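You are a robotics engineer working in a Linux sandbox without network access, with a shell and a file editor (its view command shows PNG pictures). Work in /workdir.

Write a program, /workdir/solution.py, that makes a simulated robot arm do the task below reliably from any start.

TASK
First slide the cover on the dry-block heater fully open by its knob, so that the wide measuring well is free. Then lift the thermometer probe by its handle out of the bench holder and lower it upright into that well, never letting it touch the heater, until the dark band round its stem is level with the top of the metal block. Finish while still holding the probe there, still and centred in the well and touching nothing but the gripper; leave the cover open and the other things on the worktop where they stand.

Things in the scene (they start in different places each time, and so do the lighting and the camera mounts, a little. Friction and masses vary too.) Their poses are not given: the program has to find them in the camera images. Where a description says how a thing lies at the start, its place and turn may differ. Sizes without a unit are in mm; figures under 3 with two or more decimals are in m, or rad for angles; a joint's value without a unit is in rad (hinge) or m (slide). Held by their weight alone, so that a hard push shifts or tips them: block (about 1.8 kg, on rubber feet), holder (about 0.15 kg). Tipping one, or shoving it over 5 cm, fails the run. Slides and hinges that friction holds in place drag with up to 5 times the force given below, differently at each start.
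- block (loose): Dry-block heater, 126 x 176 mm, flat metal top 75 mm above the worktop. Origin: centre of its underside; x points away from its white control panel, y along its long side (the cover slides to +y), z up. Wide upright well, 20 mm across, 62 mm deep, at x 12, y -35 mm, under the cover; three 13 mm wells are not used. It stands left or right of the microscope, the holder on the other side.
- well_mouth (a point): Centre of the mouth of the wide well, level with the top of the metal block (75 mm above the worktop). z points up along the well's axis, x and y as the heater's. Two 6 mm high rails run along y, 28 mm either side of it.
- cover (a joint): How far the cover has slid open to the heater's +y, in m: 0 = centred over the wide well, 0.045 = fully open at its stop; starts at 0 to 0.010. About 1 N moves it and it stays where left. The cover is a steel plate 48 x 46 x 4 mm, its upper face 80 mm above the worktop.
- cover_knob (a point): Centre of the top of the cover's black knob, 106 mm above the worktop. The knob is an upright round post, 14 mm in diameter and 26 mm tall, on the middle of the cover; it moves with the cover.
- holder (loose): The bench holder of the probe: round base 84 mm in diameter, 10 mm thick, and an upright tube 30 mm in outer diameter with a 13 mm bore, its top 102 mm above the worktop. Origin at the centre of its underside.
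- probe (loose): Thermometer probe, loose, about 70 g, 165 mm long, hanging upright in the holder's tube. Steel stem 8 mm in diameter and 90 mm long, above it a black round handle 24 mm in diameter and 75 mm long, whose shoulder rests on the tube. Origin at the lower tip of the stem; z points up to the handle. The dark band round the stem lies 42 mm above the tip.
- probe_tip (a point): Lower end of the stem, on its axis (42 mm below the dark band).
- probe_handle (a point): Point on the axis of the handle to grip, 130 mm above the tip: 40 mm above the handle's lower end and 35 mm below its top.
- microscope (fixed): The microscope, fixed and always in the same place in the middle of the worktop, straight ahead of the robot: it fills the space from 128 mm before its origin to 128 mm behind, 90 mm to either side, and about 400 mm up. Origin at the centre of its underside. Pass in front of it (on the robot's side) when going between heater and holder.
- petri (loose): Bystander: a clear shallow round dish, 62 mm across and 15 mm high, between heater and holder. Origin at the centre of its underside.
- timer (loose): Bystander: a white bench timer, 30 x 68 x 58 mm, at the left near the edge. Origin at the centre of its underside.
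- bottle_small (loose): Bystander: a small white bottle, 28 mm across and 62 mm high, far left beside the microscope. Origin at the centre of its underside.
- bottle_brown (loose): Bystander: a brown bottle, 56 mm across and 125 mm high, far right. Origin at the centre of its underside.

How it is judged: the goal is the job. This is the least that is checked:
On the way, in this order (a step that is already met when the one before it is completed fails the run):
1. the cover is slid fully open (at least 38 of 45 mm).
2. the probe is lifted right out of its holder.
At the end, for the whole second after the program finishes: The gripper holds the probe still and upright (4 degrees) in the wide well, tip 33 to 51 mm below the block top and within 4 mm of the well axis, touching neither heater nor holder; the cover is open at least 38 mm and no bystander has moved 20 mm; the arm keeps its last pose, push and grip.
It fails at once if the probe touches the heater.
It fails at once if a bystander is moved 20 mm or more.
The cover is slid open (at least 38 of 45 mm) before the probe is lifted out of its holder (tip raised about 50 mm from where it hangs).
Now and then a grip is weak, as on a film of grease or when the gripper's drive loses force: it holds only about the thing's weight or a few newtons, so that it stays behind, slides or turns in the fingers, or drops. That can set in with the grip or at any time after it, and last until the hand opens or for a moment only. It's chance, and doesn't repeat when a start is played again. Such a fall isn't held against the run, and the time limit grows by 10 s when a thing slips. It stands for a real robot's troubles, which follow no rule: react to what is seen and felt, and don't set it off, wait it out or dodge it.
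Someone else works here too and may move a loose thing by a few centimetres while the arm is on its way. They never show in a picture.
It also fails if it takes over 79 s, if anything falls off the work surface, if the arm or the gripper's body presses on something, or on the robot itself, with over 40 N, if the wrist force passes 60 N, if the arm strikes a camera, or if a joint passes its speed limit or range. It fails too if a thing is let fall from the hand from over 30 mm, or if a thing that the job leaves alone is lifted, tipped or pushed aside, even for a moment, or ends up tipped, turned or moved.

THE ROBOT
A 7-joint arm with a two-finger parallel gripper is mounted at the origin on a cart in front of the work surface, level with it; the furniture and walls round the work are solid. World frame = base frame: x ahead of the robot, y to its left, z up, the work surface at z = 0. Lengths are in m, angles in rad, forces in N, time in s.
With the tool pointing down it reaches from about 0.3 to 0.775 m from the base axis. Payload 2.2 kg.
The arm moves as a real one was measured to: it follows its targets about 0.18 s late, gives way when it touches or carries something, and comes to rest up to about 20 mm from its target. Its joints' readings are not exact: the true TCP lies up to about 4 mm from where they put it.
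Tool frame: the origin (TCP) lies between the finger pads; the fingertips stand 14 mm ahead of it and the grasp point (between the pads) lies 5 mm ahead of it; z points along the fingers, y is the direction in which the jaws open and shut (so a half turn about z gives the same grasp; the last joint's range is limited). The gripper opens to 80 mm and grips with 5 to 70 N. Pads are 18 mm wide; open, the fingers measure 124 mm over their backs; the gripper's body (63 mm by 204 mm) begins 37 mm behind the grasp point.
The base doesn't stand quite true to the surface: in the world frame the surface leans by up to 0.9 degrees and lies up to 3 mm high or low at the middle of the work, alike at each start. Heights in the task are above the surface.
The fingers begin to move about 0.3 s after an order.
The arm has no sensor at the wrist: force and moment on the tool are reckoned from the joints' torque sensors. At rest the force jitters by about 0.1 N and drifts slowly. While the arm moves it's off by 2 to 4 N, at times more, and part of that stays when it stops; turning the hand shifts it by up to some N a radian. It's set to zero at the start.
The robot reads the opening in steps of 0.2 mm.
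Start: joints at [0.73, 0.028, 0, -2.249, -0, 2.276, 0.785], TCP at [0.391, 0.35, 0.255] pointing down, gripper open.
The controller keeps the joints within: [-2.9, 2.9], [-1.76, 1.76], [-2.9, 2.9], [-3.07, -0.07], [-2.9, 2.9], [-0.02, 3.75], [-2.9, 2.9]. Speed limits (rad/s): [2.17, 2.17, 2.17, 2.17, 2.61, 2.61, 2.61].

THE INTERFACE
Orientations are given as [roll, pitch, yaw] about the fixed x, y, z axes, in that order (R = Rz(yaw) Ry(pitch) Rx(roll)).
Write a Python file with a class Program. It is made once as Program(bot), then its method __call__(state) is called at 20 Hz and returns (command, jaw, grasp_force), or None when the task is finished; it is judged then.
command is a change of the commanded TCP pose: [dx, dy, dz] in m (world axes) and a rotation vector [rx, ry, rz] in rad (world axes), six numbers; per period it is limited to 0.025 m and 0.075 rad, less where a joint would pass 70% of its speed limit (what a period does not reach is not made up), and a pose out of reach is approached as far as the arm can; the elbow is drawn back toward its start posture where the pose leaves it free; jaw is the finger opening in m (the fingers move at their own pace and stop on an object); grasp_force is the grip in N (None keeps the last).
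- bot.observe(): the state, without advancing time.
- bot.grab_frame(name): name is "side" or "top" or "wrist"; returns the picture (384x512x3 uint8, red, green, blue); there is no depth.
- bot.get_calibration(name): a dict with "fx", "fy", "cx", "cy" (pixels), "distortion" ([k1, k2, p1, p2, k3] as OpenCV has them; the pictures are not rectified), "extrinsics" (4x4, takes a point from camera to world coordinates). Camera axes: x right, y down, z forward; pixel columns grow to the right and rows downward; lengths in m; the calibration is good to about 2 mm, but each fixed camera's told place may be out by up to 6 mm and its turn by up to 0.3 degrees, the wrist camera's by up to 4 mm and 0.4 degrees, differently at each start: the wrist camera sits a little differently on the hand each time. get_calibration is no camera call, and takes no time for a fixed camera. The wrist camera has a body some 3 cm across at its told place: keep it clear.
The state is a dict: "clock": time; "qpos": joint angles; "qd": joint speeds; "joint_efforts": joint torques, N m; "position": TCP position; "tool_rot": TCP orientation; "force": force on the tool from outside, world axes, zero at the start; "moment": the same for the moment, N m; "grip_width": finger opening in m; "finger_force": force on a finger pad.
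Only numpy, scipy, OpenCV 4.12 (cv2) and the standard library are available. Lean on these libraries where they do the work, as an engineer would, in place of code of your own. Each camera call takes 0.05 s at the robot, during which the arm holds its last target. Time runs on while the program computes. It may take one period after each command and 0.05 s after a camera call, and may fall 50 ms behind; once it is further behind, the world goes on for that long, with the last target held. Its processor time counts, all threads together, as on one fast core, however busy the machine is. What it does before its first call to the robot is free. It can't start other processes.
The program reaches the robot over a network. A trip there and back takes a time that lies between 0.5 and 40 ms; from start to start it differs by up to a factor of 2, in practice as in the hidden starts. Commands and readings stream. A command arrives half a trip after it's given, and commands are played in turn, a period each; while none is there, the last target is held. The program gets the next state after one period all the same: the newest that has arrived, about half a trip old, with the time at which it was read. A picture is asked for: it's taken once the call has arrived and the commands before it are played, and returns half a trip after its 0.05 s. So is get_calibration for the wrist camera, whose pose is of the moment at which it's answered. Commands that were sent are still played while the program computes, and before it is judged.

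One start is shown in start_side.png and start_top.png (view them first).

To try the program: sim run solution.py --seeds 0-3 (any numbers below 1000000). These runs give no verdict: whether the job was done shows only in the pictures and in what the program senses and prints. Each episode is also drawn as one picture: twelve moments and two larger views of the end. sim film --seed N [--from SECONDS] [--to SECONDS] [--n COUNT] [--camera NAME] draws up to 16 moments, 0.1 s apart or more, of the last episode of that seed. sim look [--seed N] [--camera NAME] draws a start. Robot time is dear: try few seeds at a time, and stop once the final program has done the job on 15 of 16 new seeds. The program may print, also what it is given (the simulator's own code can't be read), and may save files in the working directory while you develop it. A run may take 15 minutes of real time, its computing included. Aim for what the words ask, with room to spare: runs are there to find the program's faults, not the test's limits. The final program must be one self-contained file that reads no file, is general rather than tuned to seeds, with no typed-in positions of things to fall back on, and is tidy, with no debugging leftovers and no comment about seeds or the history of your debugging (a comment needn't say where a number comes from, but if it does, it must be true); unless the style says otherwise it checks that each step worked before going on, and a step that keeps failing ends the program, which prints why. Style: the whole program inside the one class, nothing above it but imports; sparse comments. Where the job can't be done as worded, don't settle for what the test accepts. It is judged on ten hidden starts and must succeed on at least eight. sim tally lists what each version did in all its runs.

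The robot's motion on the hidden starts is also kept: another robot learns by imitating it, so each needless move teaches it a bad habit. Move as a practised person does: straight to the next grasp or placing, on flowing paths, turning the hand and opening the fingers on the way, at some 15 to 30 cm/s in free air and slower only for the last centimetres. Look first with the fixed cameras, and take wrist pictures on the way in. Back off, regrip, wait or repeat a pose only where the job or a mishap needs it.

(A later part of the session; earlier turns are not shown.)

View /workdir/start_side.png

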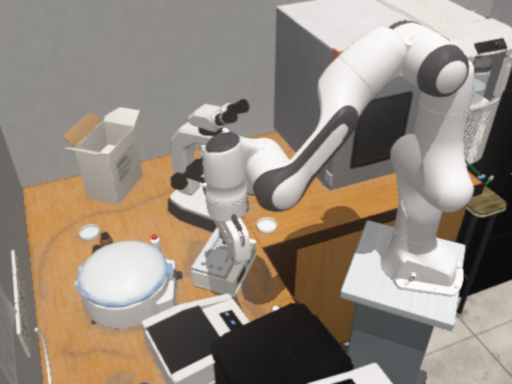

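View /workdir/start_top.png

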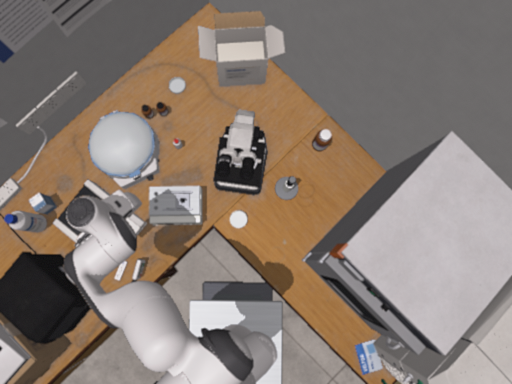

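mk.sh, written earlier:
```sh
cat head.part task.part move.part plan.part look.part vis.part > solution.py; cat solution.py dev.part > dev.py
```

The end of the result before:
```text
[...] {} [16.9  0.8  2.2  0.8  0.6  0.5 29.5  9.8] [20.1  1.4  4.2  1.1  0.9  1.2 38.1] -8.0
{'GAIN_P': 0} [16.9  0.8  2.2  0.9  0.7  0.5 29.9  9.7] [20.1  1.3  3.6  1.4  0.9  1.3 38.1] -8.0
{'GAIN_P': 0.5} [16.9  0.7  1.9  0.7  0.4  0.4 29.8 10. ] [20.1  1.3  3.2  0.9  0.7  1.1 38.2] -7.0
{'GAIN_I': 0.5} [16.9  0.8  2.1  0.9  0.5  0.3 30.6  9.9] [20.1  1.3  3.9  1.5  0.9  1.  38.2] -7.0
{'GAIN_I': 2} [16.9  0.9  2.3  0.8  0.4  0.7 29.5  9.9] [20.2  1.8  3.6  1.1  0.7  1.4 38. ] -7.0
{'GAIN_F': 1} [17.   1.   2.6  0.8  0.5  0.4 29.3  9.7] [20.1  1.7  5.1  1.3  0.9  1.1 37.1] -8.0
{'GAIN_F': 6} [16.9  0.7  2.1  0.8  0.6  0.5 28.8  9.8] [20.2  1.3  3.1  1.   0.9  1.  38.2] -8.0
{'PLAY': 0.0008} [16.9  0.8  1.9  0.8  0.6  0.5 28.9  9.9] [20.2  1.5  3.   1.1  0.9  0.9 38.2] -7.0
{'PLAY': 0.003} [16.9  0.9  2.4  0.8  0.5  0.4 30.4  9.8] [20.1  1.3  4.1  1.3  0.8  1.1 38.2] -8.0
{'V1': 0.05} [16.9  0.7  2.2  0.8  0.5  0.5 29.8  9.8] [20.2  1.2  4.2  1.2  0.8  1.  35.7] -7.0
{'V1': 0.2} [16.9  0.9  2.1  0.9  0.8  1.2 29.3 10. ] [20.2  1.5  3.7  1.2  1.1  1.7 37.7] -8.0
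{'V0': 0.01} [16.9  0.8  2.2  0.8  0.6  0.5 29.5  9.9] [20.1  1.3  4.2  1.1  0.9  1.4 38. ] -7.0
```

```bash
cd /workdir; cat > t6.py <<'E'
from rp import *
import itertools
I=[]
for se,ids in((15,(9,20,22,7)),(1,(2,3)),(2,(7,8,15,17)),(5,(2,8,18,19,20,24))):
    R=load(se)
    for l in R['l']:
        if l[0] in ids:
            p,w=setup(R,l);im=np.ascontiguousarray(R['v'][l[0]][0][...,::-1])
            for ce,h,a in p.FIXTURES:
                S=np.array(list(itertools.product((-1,1),repeat=3)));C=Ro.from_euler('z',a).apply(S*h)+ce
                for i in range(8):
                    for j in range(i):
                        if abs(S[i]-S[j]).sum()==2:
                            for q in p.project(w,np.linspace(C[i],C[j],100)):cv2.circle(im,q.astype(int),0,(0,255,0),-1)
            I.append(im)
mont(I,4)
R=load(2)
for i,t,n,f,T,ws in R['f']:
    if n[:2]=='pr':print('%.1f:%.1f'%(t,f['pose'][2]*1e3),end=' ')
print([round(s[0]['finger_force']) for s in R['s'][-140::6]],[round(s[0]['grip_width']*1e3,1) for s in R['s'][-140::12]])
E
python3 t6.py
```

View /workdir/m.png

```text
9.9:4.4 10.4:4.5 10.8:5.9 10.8:6.0 11.2:4.5 11.7:4.5 12.1:4.4 12.6:4.4 13.0:4.4 13.4:4.4 13.9:4.4 14.2:4.6 14.5:4.7 14.9:4.5 15.2:4.3 15.5:4.2 15.9:4.4 16.2:7.4 17.1:7.6 [0, 0, 0, 0, 40, 40, 40, 40, 40, 40, 40, 40, 40, 40, 40, 40, 40, 40, 40, 40, 5, 40, 40, 40] [54.9, 54.9, 23.2, 23.2, 23.2, 23.2, 23.2, 23.2, 23.2, 23.2, 23.8, 23.2]
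```

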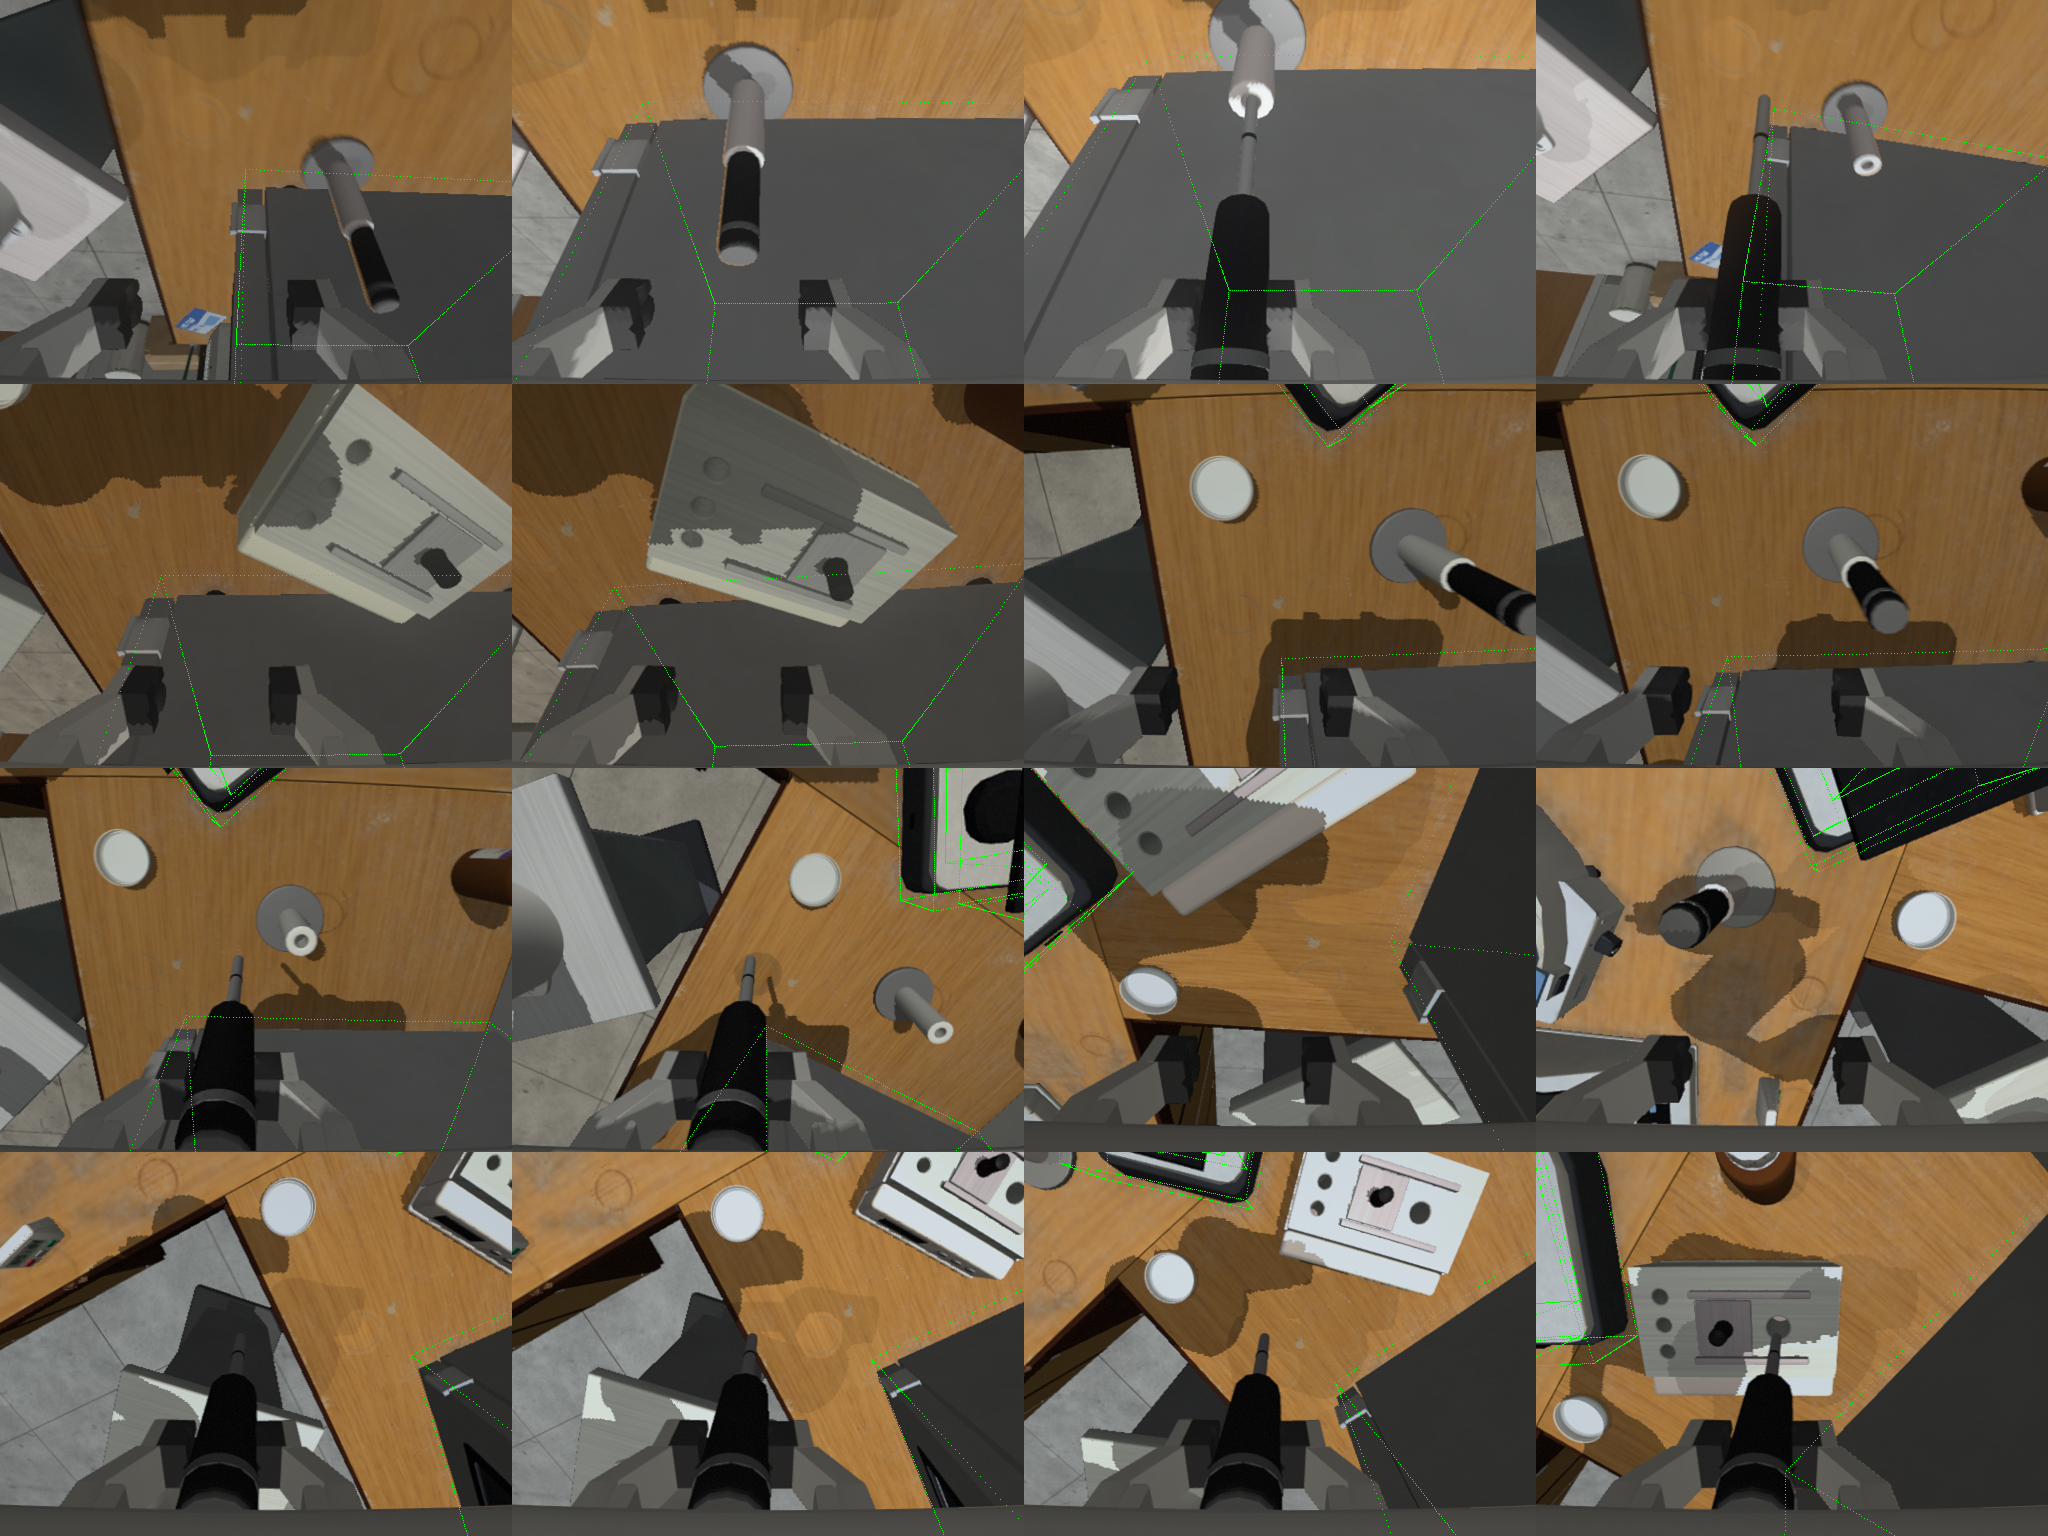

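```bash
cd /workdir; cat > t7.py <<'E'
from rp import *
def cam(se,i):
    R=load(se);l=[l for l in R['l'] if l[0]==i][0];S={s['clock']:s['qpos'] for s in [a[0] for a in R['s']]+[a[3] for a in R['l']]};ts=sorted(S)
    q=np.array([np.interp(l[3]['clock']-.05,ts,[S[t][j] for t in ts]) for j in range(7)]);p,Rr,_=fk(q+v.JOINT_OFFSETS);T=np.eye(4);T[:3,:3]=Rr;T[:3,3]=p
    return dict(R['v'][i][1],extrinsics=T@l[2]),R['v'][i][0]
c=lambda s,i:cam(s,i)[0]
p=tri([(c(15,9),(150,121)),(c(1,2),(177,211)),(c(2,8),(205,287)),(c(15,22),(255,126))]);print(p,(p[0]+p[1])/2**.5,(p[0]-p[1])/2**.5)
print('stageL',tri([(c(5,8),(326,92)),(c(0,16),(351,114)),(c(0,17),(410,112))]))
for z in(.13,.15,.17):print('stageR',hit(c(4,18),(447,149),z))
E
python3 t7.py; python3 - <<'E'
from an import *
R=load(2);print([(round(s[0]['clock'],2),round(s[0]['finger_force'],1)) for s in R['s'] if 15.3<s[0]['clock']<16.6])
E
```

```text
[ 0.3148 -0.2479  0.0221] 0.047306330448554645 0.3979513795435087
stageL [0.5359 0.0823 0.2111]
stageR [[ 0.5353 -0.0884  0.13  ]]
stageR [[ 0.526  -0.0785  0.15  ]]
stageR [[ 0.5166 -0.0686  0.17  ]]
[(15.34, 40.0), (15.39, 40.0), (15.44, 40.0), (15.58, 40.0), (15.63, 40.0), (15.68, 40.0), (15.73, 40.0), (15.78, 40.0), (15.92, 12.6), (15.97, 4.8), (16.02, 40.0), (16.07, 40.0), (16.12, 40.0), (16.25, 40.0), (16.3, 40.0), (16.35, 40.0), (16.4, 40.0), (16.45, 40.0), (16.5, 40.0), (16.55, 40.0)]
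```

```bash
cd /workdir; cat >> t7.py <<'E'
log,pics=pickle.load(open('d/ex1.pkl','rb'));S={s['clock']:s['qpos'] for s in [l[0] for l in log]+[p[3] for p in pics]};ts=sorted(S);M=load(0)['l'][-1][2]
def ce(i):
    q=np.array([np.interp(pics[i][3]['clock']-.05,ts,[S[t][j] for t in ts]) for j in range(7)]);p,Rr,_=fk(q+v.JOINT_OFFSETS);T=np.eye(4);T[:3,:3]=Rr;T[:3,3]=p;return dict(pics[0][1],extrinsics=T@M)
print('stageR',tri([(ce(22),(470,172)),(c(4,18),(447,149))]))
E
python3 t7.py | tail -1
```

```text
stageR [ 0.517  -0.0692  0.1773]
```

```bash
cd /workdir; python3 - <<'E'
from ed import *
sub('head.part',"    # Keep-out","                ((0.67,",'''    # Keep-out boxes for what never moves (centre, half size, yaw): three for the microscope, one for the cabinet.
    FIXTURES = (((0.65, -0.008, 0.1), (0.13, 0.09, 0.1), -0.08),
''')
rep('head.part',"(0.262, -0.587, 0.24)","(0.26, -0.589, 0.24)")
rep('head.part',"0.2, 1.0, 3.0","0.4, 1.0, 4.0");rep('head.part',"0.0015\n","0.001\n")
sub('move.part',"    def grip(","    def flowing",'''    def close_on(self, diameter):
        self.jaw = 0.0
        widths = deque([self.state["grip_width"]], maxlen=3)
        start = widths[0]

        def shut():
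            widths.append(self.state["grip_width"])
            stalled = widths[-1] < start - 0.003 and np.ptp(widths) < 0.0005
            return stalled or self.state["finger_force"] > 0.8 * self.squeeze

        yield from self.pause(1.8, shut)
        return abs(self.state["grip_width"] - diameter) < 0.003

    def let_go(self, jaw):
        self.jaw = jaw
        yield from self.pause(1.5, lambda: self.state["grip_width"] > jaw - 0.014)
        self.held = None

''')
sub('task.part',"    def let_go","    def headroom","")
rep('task.part',"self.let_go()","self.let_go(0.055)")
rep('task.part','''        yield from self.grip(0)
        if abs(self.state["grip_width"] - 0.014) < 0.003:''','''        if (yield from self.close_on(0.014)):''')
rep('task.part',"self.grip(0.04)","self.let_go(0.04)")
rep('task.part','''        yield from self.grip(0)
        if abs(self.state["grip_width"] - 0.024) < 0.003:
''','''        if (yield from self.close_on(0.024)) and self.state["finger_force"] > 10:
            self.aim = np.r_[self.hand_pose()[:3], self.aim[3:]]
''')
rep('task.part',"the handle is not in the fingers","the handle is not firmly in the fingers")
rep('task.part',"np.arange(0, 0.047, 0.0015)","np.arange(0.001, 0.046, 0.002)")
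sub('task.part',"        if slip > 0.004","        return self.unseen < 3",'''        if slip > 0.004:
            print(f"{self.now:.1f} s: the probe has slipped by {1000 * slip:.0f} mm")
            self.gripped, self.squeeze = self.held, 70.0
            self.slips += 1
        if (self.slips or self.state["finger_force"] < 10) and self.tip_in(self.holder, 0.1):
            self.slips = 3
''')
sub('task.part',"        yield from self.pause(0.6)",None,'''        yield from self.settle()
        view = self.look_past_fingers()
        if not (self.grip_holds(view) and track(view)):
            return False
        offset = self.tip() - self.heater[:3]
        print(f"{self.now:.1f} s: cover {1000 * self.heater[4]:.1f} mm open, tip {-1000 * offset[2]:.1f} mm deep "
              f"and {1000 * norm(offset[:2]):.1f} mm off the well's axis")
        return norm(offset[:2]) < 0.003 and abs(offset[2] + self.BAND) < 0.005

''')
rep('move.part',"    def close_on",'''    def settle(self):
        """Closes in on the aim, then leaves the target alone so that friction holds the arm still."""
        yield from self.pause(0.4)
        yield from self.pause(1.5, lambda: norm(self.error_from(self.aim)[:3]) < 0.001 and self.speed() < 0.004)
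        for _ in range(20):
            yield np.zeros(6)
            if self.now > self.aims[-1][0] + 0.15 and self.speed() < 0.0015:
                break

    def speed(self):
        moved = (self.tool - self.recall(self.readings, self.now - 0.1)) @ [*self.working_point(), 1]
        return norm(moved) / 0.1

    def close_on''')
rep('look.part','''        for reach, step, blur, turns in ((0.012, 0.002, 2, (0,)), (0.06, 0.003, 3, turns)):
''','''        if self.sample(view.clear, self.project(view, outline(pose, view.pose[:3, 3])[None, :26, :3])).mean() < 0.3:
            return None
        for reach, step, blur, turns in ((0.012, 0.002, 2, (0,)), (0.054, 0.003, 3, turns)):
''')
rep('look.part',"(-0.24, -0.12, 0, 0.12, 0.24)","(-0.14, 0, 0.14)")
rep('plan.part',"        if start[1] * end[1] > 0:","        gaps = self.clearance(straight)\n        if start[1] * end[1] > 0 and gaps.min() > min(gaps[0], gaps[-1], self.MARGIN) - 0.003:")
rep('dev.part',"        return r\n","        if r is None and os.path.exists('ENDPIC'): s.put('e',s.bot.grab_frame('top'),s.bot.grab_frame('side'),s.bot.get_calibration('side'))\n        return r\n")
rep('an.py',"'svlf'","'svlfe'")
rep('mock.py',"finger_force=40","finger_force=70*(s.jaw==0 and s.w<(.0141 if s.p[2]<.125 else .0241))")
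E
touch ENDPIC; sh mk.sh; cat > t8.py <<'E'
from mock import *
import contextlib,io
p=solution.Program(None);FX=p.FIXTURES
def f(i):
    with contextlib.redirect_stdout(io.StringIO()) as o:r,T=run((i,{}))
    g=p.clearance(T[:,1:7]);k=g.argmin();c=[]
    for x in FX:p.FIXTURES=[x];c.append(p.clearance(T[k,1:7]))
    p.FIXTURES=FX
    return '%2d %s t=%.1f fix %d pose %s maxlean %.0f yaw %.0f..%.0f xmin %.2f q4 %.2f %s'%(i,np.round(r,1)[[0,1,2,3,4,7]],T[k,0],np.argmin(c),T[k,1:6].round(2),T[:,5].max()*57,T[:,4].min()*57,T[:,4].max()*57,T[:,1].min(),T[:,-4].min(),o.getvalue().count('\n')),r[-1]
with Pool(4) as pool:R=pool.map(f,range(80))
print(np.percentile([r[1] for r in R],[0,10,50,90]))
for s,g in sorted(R,key=lambda r:r[1])[:26]:print(s)
E
python3 t8.py
```

```text
[-13.2286  -1.6874  15.5689  23.5377]
55 [ 20.4   0.8   2.7   0.8   0.4 -13.2] t=7.6 fix 2 pose [ 0.5  -0.25  0.15  0.84  0.62] maxlean 35 yaw 35..87 xmin 0.20 q4 -3.22 1
 3 [19.2  0.6  2.2  0.6  0.3 -8.1] t=7.3 fix 2 pose [ 0.52 -0.24  0.15  0.86  0.44] maxlean 25 yaw 43..112 xmin 0.26 q4 -3.16 1
59 [17.4  0.5  2.5  0.8  0.7 -6.9] t=7.3 fix 2 pose [ 0.49 -0.22  0.15  0.88  0.52] maxlean 30 yaw 12..56 xmin 0.27 q4 -2.85 1
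62 [19.6  0.3  1.3  0.8  0.7 -6.8] t=7.4 fix 2 pose [ 0.51 -0.24  0.16  0.76  0.44] maxlean 25 yaw 37..95 xmin 0.23 q4 -3.20 1
28 [18.5  1.3  2.2  2.4  2.4 -6.5] t=7.1 fix 2 pose [ 0.48 -0.23  0.15  0.77  0.52] maxlean 30 yaw 11..51 xmin 0.25 q4 -2.88 1
13 [19.   0.4  2.   0.9  0.8 -2.8] t=6.9 fix 2 pose [ 0.54 -0.21  0.15  0.81  0.01] maxlean 1 yaw 43..109 xmin 0.27 q4 -3.05 1
14 [18.8  0.6  1.1  0.8  0.5 -2.6] t=7.2 fix 2 pose [ 0.54 -0.21  0.15  0.81  0.01] maxlean 1 yaw 43..119 xmin 0.26 q4 -3.07 1
34 [17.2  0.5  1.   0.8  0.8 -2.4] t=6.9 fix 2 pose [ 0.54 -0.21  0.15  0.79  0.01] maxlean 1 yaw 42..45 xmin 0.29 q4 -3.00 1
 9 [18.7  0.7  2.7  1.   0.6 -1.6] t=7.4 fix 2 pose [ 0.46 -0.22  0.15  0.75  0.6 ] maxlean 35 yaw 5..52 xmin 0.25 q4 -2.88 1
54 [17.6  1.2  2.4  1.4  0.4 -1.2] t=6.8 fix 2 pose [ 0.51 -0.22  0.15  0.68  0.26] maxlean 15 yaw 37..56 xmin 0.31 q4 -2.90 1
 7 [17.   0.6  1.7  0.9  0.4 -0.4] t=7.3 fix 2 pose [ 0.51 -0.23  0.16  0.67  0.27] maxlean 15 yaw 35..49 xmin 0.30 q4 -2.87 1
79 [19.3  0.7  2.1  1.3  0.9  0.6] t=6.9 fix 2 pose [ 0.52 -0.21  0.16  0.26  0.09] maxlean 5 yaw -5..62 xmin 0.28 q4 -3.01 1
39 [17.2  0.7  1.9  1.3  0.6  1. ] t=7.0 fix 2 pose [ 0.52 -0.22  0.15  0.68  0.17] maxlean 11 yaw 37..50 xmin 0.29 q4 -2.96 1
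12 [16.2  0.6  0.9  0.8  0.7  1.5] t=6.5 fix 2 pose [ 0.53 -0.21  0.13  0.79  0.  ] maxlean 1 yaw 41..45 xmin 0.32 q4 -2.93 1
61 [18.8  1.   1.5  1.6  1.2  1.6] t=7.0 fix 2 pose [ 0.53 -0.21  0.16  0.83  0.01] maxlean 1 yaw 43..105 xmin 0.30 q4 -2.97 1
37 [16.5  0.3  0.6  1.4  0.5  2. ] t=6.9 fix 2 pose [ 0.53 -0.21  0.15  0.79  0.01] maxlean 1 yaw 41..45 xmin 0.30 q4 -2.98 1
 1 [18.1  0.8  1.9  0.9  0.9  2.2] t=7.4 fix 2 pose [ 0.51 -0.25  0.16  0.87  0.44] maxlean 25 yaw 43..93 xmin 0.29 q4 -3.02 1
76 [19.6  0.9  2.3  1.6  1.6  4.2] t=6.6 fix 2 pose [ 0.5  -0.21  0.14  0.8   0.17] maxlean 10 yaw 43..117 xmin 0.33 q4 -2.92 1
 5 [20.   0.5  1.1  0.7  0.5  4.2] t=7.7 fix 2 pose [ 0.48 -0.18  0.16 -0.57  0.25] maxlean 15 yaw -40..114 xmin 0.29 q4 -2.95 1
18 [16.4  0.9  1.9  1.1  0.5  5. ] t=6.6 fix 2 pose [ 0.52 -0.21  0.14  0.8   0.09] maxlean 5 yaw 42..49 xmin 0.33 q4 -2.86 1
40 [17.3  0.1  1.1  0.5  0.5  5.5] t=7.3 fix 2 pose [ 0.46 -0.21  0.15  0.74  0.52] maxlean 30 yaw -2..45 xmin 0.29 q4 -2.74 1
32 [18.6  0.3  1.   1.7  1.7  6. ] t=6.8 fix 2 pose [ 0.48 -0.21  0.14  0.77  0.35] maxlean 20 yaw 28..55 xmin 0.30 q4 -2.88 1
77 [18.6  0.9  1.6  1.   1.   7.3] t=6.8 fix 2 pose [ 0.48 -0.2   0.15  0.88  0.35] maxlean 20 yaw 14..90 xmin 0.29 q4 -2.86 1
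78 [17.7  0.2  2.   0.8  0.4  8. ] t=7.1 fix 2 pose [ 0.51 -0.23  0.16  0.69  0.18] maxlean 11 yaw 24..48 xmin 0.31 q4 -2.90 1
58 [19.9  0.6  2.4  1.6  0.4  8. ] t=7.8 fix 2 pose [ 0.49 -0.27  0.16  0.8   0.52] maxlean 30 yaw 37..56 xmin 0.27 q4 -2.88 1
73 [19.6  0.2  1.5  1.1  0.8  8.5] t=8.1 fix 2 pose [ 0.49 -0.18  0.17 -0.8   0.25] maxlean 15 yaw -69..43 xmin 0.30 q4 -2.94 1
```

```bash
cd /workdir; python3 - <<'E'
from ed import *
rep('plan.part',"        gaps = []\n","        gaps = [np.outer(span - 0.27, np.ones(len(radii)))]  # keeps the elbow from folding right up\n")
sub('plan.part',"    def crossing",None,'''    def crossing(self, start, end):
        """Hand poses from start to end, bowed as far as it takes to keep clear and pass in front of the microscope."""
        share, orders = np.linspace(0, 1, 31), np.arange(1, 7)
        straight = start + np.outer(share, end - start)
        waves = np.sin(np.pi * np.outer(share, orders))
        gaps, length = self.clearance(straight), norm((end - start) * self.METRIC)
        wanted = np.minimum(gaps[0] + 0.15 * length * share, gaps[-1] + 0.15 * length * (1 - share))
        wanted = np.minimum(wanted, self.MARGIN + 0.01)
        if np.all(gaps > wanted - 0.005):
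            return straight
        stiffness = np.outer(orders ** 1.7, [1, 1, 1.3, 0.2, 0.4 if self.held is None else 5, 5]).ravel()

        def shortfalls(poses):
            floor = np.minimum(straight[:, 2], end[2] + 0.06)
            return np.stack([wanted - self.clearance(poses), floor - poses[..., 2]], axis=-2).clip(0) * 12

        def bowed(bow):
            return straight + waves @ bow.reshape(-1, 6)

        def strain(bow):
            return np.r_[shortfalls(bowed(bow)).ravel(), stiffness * bow]

        def slopes(bow):
            values = shortfalls(bowed(bow) + 1e-4 * np.eye(7, 6, -1)[:, None])
            by_wave = np.einsum("dks,sw->kswd", (values[1:] - values[0]) / 1e-4, waves)
            return np.vstack([by_wave.reshape(-1, len(bow)), np.diag(stiffness)])

        guess = np.zeros(len(stiffness))
        guess[0] = min(0.39 - straight[15, 0], 0) * (start[1] * end[1] < 0)
        return bowed(least_squares(strain, guess, slopes, x_scale=1 / stiffness, ftol=1e-3, max_nfev=20).x)

''')
rep('plan.part',"            floor = np.minimum(straight[:, 2], end[2] + 0.06)\n","""            over_probe = 0.225 - 0.6 * np.maximum(norm(poses[..., :2] - self.holder[:2], axis=-1) - 0.09, 0)
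            floor = np.maximum(straight[:, 2], over_probe)
""")
rep('plan.part',"""        if np.all(gaps > wanted - 0.005):
            return straight
""","""        if length < 0.06:
            return straight
""")
rep('plan.part',"""                gap = self.clearance(poses).min(axis=1)
""","""                if back_off:
                    backed = poses.copy()
                    backed[..., :3] -= back_off * self.hand_axes(poses[:, 0]).as_matrix()[:, None, :, 2]
                    poses = np.hstack([poses, backed])
                gap = self.clearance(poses).min(axis=1)
""")
rep('plan.part',"np.arange(0, 36, 5))):","np.arange(0, 36, 5)), back_off=0.0):")
rep('plan.part',"1.5 * (np.max","2.5 * (np.max")
rep('task.part',"self.posture(stops(), yaw)","self.posture(stops(), yaw, back_off=0.04)")
rep('task.part',"[[self.knob(t) + [0, 0, up] for t in (0, self.TRAVEL) for up in (0, 0.03)]],\n                               ","[[self.knob(0), self.knob(self.TRAVEL)]], ")
rep('task.part',"self.track_holder, 0.055,","self.track_holder, 0.038,")
E
sh mk.sh; sed -i 's/^print(np.perc/print(min(float(r[0].split()[-2]) for r in R),min(float(r[0].split()[-4]) for r in R));print(np.perc/' t8.py; python3 t8.py
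cat > t9.py <<'E'
from mock import *
import time
o=solution.Program.crossing;TM=[]
def c(s,*a):
    t=time.process_time();r=o(s,*a);TM.append(time.process_time()-t);return r
solution.Program.crossing=c
I=[]
for i in(0,1,2,3,4,5,13,14,15,55,73,75):
    T=run((i,{}))[1];im=np.full((600,640,3),255,'u1');f=lambda P:np.c_[320-P[:,1]*800,(.68-P[:,0])*800].astype('i4')
    for ce,h,a in solution.Program.FIXTURES:cv2.polylines(im,[f(Ro.from_euler('z',a).apply(np.array([[1,1,0],[1,-1,0],[-1,-1,0],[-1,1,0]])*h)+ce)],True,(180,)*3)
    for p,t in zip(f(T[:,1:3]),T):
        col=(0,0,255) if t[7]>0 else (255,0,0);cv2.circle(im,p,1,col);cv2.circle(im,(p[0],int(660-t[3]*800)),1,col)
    for p,t in list(zip(f(T[:,1:3]),T))[::6]:cv2.line(im,p,(p-20*np.array([np.sin(t[4]),np.cos(t[4])])).astype(int),(0,150,0))
    I.append(cv2.putText(im,str(i),(5,20),0,.7,0))
cv2.imwrite('m.png',np.vstack([np.hstack(I[i:i+4]) for i in(0,4,8)]));print(np.round(TM,3))
E
python3 t9.py | tail -3
```

View /workdir/m.png

```text
-2.77 0.33
[ 6.2977 15.2246 21.0451 23.9893]
37 [16.3  0.2  0.9  1.4  0.5  6.3] t=6.6 fix 2 pose [ 0.55 -0.22  0.12  0.79 -0.  ] maxlean 1 yaw 43..46 xmin 0.37 q4 -2.71 1
61 [17.3  0.5  1.2  1.5  0.6  7.7] t=5.8 fix 2 pose [ 0.57 -0.22  0.1   0.78 -0.  ] maxlean 1 yaw 43..84 xmin 0.36 q4 -2.76 1
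31 [16.5  0.3  1.6  0.7  0.4  8.7] t=6.4 fix 2 pose [ 0.5  -0.19  0.12  0.78  0.  ] maxlean 1 yaw 40..46 xmin 0.37 q4 -2.72 1
79 [17.4  0.6  1.8  2.   2.  12.1] t=5.8 fix 2 pose [ 0.55 -0.22  0.1  -0.    0.09] maxlean 5 yaw -0..43 xmin 0.37 q4 -2.71 1
76 [18.8  0.2  1.7  1.   0.9 12.5] t=6.0 fix 2 pose [ 0.51 -0.22  0.1  -0.13  0.35] maxlean 20 yaw -7..77 xmin 0.36 q4 -2.75 1
57 [14.3  0.8  2.1  0.9  0.7 13. ] t=9.5 fix 2 pose [ 0.5  -0.2   0.2   1.18 -0.  ] maxlean 0 yaw 43..73 xmin 0.36 q4 -2.75 1
18 [16.7  0.8  2.4  1.1  0.4 13.2] t=6.0 fix 2 pose [ 0.52 -0.22  0.1  -0.13  0.35] maxlean 20 yaw -13..43 xmin 0.38 q4 -2.69 1
33 [17.8  0.7  1.3  1.1  0.5 14.4] t=6.1 fix 2 pose [ 0.55 -0.21  0.1  -0.52  0.26] maxlean 15 yaw -30..43 xmin 0.38 q4 -2.68 1
45 [15.   0.8  1.6  1.1  1.1 15.3] t=8.3 fix 2 pose [ 0.58 -0.24  0.15  1.05  0.  ] maxlean 0 yaw 43..64 xmin 0.36 q4 -2.75 1
 9 [17.   0.5  2.8  1.   0.5 15.6] t=6.9 fix 2 pose [ 0.44 -0.22  0.14  0.91  0.56] maxlean 35 yaw 37..53 xmin 0.36 q4 -2.70 1
63 [16.9  0.4  1.5  1.1  0.9 16.1] t=5.7 fix 2 pose [ 0.55 -0.23  0.1   0.79  0.  ] maxlean 0 yaw 42..48 xmin 0.38 q4 -2.71 1
19 [17.4  0.3  0.8  0.6  0.3 16.2] t=6.1 fix 2 pose [ 0.56 -0.2   0.1  -0.65  0.26] maxlean 15 yaw -37..43 xmin 0.37 q4 -2.69 1
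12 [16.3  0.5  1.3  0.8  0.6 16.8] t=6.0 fix 2 pose [ 0.53 -0.21  0.1  -0.39  0.35] maxlean 20 yaw -24..43 xmin 0.38 q4 -2.69 1
56 [14.2  0.3  1.9  0.9  0.1 16.9] t=8.1 fix 0 pose [ 0.49 -0.16  0.15  0.92  0.  ] maxlean 0 yaw 43..75 xmin 0.36 q4 -2.75 1
14 [18.5  0.7  1.4  1.1  0.2 17.2] t=6.5 fix 2 pose [ 0.56 -0.21  0.1  -0.52  0.26] maxlean 15 yaw -30..81 xmin 0.36 q4 -2.74 1
27 [16.7  0.1  1.6  1.2  1.2 17.4] t=6.1 fix 2 pose [ 0.52 -0.19  0.1  -0.65  0.35] maxlean 20 yaw -38..43 xmin 0.37 q4 -2.70 1
34 [17.1  0.3  0.9  0.8  0.8 17.6] t=6.2 fix 2 pose [ 0.56 -0.21  0.1  -0.52  0.26] maxlean 15 yaw -30..43 xmin 0.38 q4 -2.69 1
 3 [17.9  0.4  2.   0.6  0.3 17.7] t=7.1 fix 2 pose [ 0.52 -0.26  0.13  0.42  0.42] maxlean 25 yaw 22..76 xmin 0.36 q4 -2.71 1
39 [17.   0.7  2.2  1.2  0.6 17.8] t=5.9 fix 2 pose [ 0.54 -0.24  0.1   0.26  0.17] maxlean 10 yaw 14..43 xmin 0.36 q4 -2.73 1
24 [16.1  0.2  2.4  1.   0.3 17.9] t=10.1 fix 0 pose [ 0.47  0.14  0.15 -0.13  0.  ] maxlean 6 yaw -8..43 xmin 0.37 q4 -2.76 1
 5 [17.8  0.5  0.5  0.7  0.4 17.9] t=6.2 fix 2 pose [ 0.54 -0.2   0.1  -0.52  0.35] maxlean 20 yaw -30..74 xmin 0.36 q4 -2.71 1
77 [16.9  0.8  2.   1.1  0.2 18. ] t=6.7 fix 0 pose [ 0.45 -0.2   0.16  1.02  0.28] maxlean 20 yaw 43..61 xmin 0.37 q4 -2.73 1
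59 [16.9  0.6  2.6  1.   1.  18. ] t=7.0 fix 2 pose [ 0.49 -0.24  0.13  0.13  0.51] maxlean 30 yaw 2..43 xmin 0.36 q4 -2.65 1
25 [15.2  0.4  1.7  0.8  0.4 18.1] t=9.4 fix 3 pose [ 0.46 -0.33  0.15  0.52  0.61] maxlean 35 yaw 0..61 xmin 0.35 q4 -2.62 1
13 [18.2  0.5  1.7  1.1  1.  18.4] t=6.1 fix 2 pose [ 0.56 -0.21  0.1  -0.52  0.26] maxlean 15 yaw -30..49 xmin 0.36 q4 -2.69 1
40 [15.7  0.4  1.1  0.5  0.5 18.7] t=4.1 fix 3 pose [ 0.43 -0.27  0.1   0.92  0.44] maxlean 25 yaw 37..52 xmin 0.36 q4 -2.69 1
16.3 s: cover 45.0 mm open, tip 42.7 mm deep and 0.4 mm off the well's axis
[0.006 0.032 0.055 0.101 0.05  0.03  0.004 0.085 0.046 0.062 0.054 0.054 0.008 0.094 0.045 0.062 0.035 0.071 0.091 0.045 0.057 0.06  0.054 0.06  0.008 0.033 0.04  0.032
 0.039 0.091 0.035 0.069 0.075 0.008 0.052 0.052]
```

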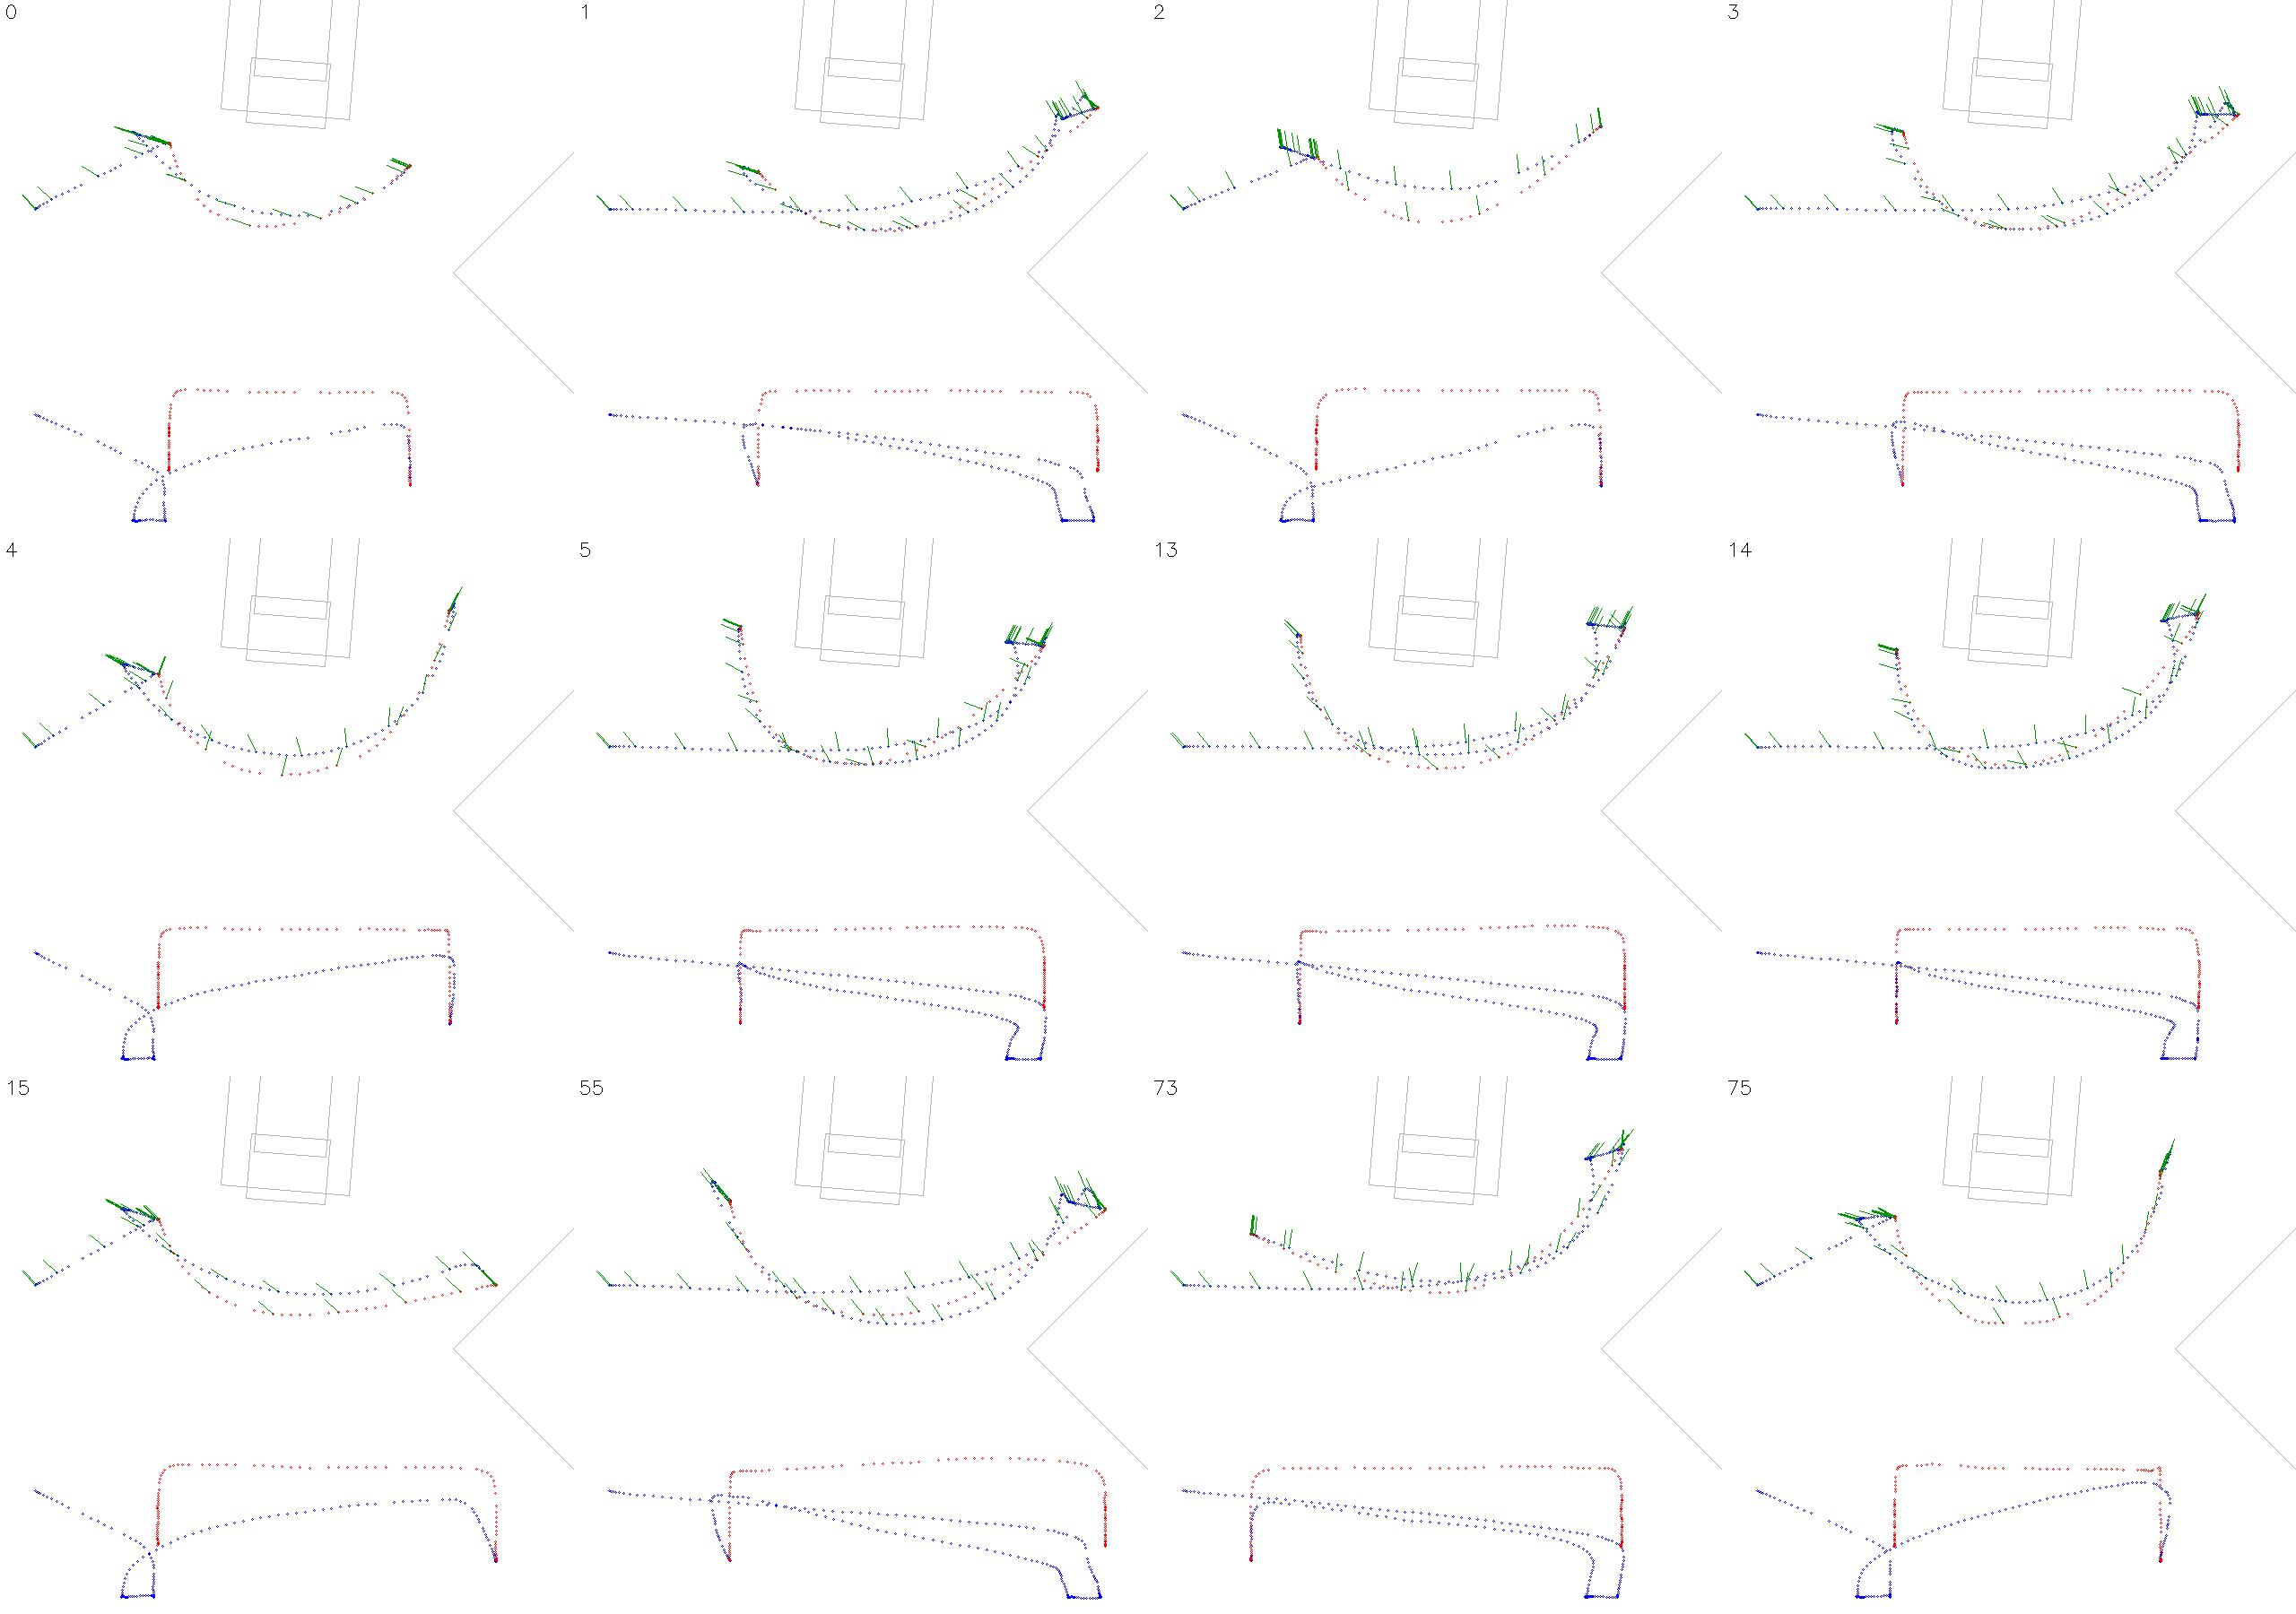

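```bash
cd /workdir; python3 - <<'E'
from ed import *
rep('vis.part',"    def pad_outline",'''    def cap_outline(self, centre, eye):
        """The brown bottle's white cap."""
        return np.vstack([self.arc(centre, 0.02, kind, 16) for kind in (self.LIGHT, self.GREY)])

    def pad_outline''')
rep('task.part',"        self.heater, self.holder = heater.pose, holder.pose\n",'''        self.heater, self.holder = heater.pose, holder.pose
        cap = self.search(view, self.cap_outline, [np.array([0.7, -0.31, 0.125])], self.grid(0.12, 0.14, 0.004), 1)
        self.obstacles.append((cap * [1, 1, 0.5], (0.023, 0.023, 0.0625), 0))
''')
rep('head.part',"        self.draw_heater()","        self.obstacles = list(self.FIXTURES)\n        self.draw_heater()")
rep('plan.part',"in self.FIXTURES","in self.obstacles");rep('plan.part',"the fixtures","the obstacles")
rep('t8.py',"p.FIXTURES","p.obstacles")
E
sh mk.sh; python3 - <<'E'
from an import *
D=pickle.load(open('d/g_1799216453661574306.pkl','rb'));t,s=D['top'][1],D['side'][1]
print(tri([(t,(129,143.5)),(s,(121,277))]),tri([(t,(129,143.5)),(s,(121,268))]))
I=[];C=[]
for i in range(80):
    w=v.view_of(cv2.imread(f'tops/{i}.png')[...,::-1],t);c=v.search(w,v.cap_outline,[np.array([.7,-.31,.125])],v.grid(.12,.14,.004),1);C.append(c);I.append(draw(w,v.cap_outline(c,0),None,2,(90,90)))
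print(np.min(C,0),np.max(C,0));mont(I,16)
E
```

View /workdir/m.png

```text
[0.6823 0.4011 0.076 ] [0.6779 0.3941 0.1037]
[ 0.616 -0.402  0.125] [ 0.764 -0.23   0.125]
```

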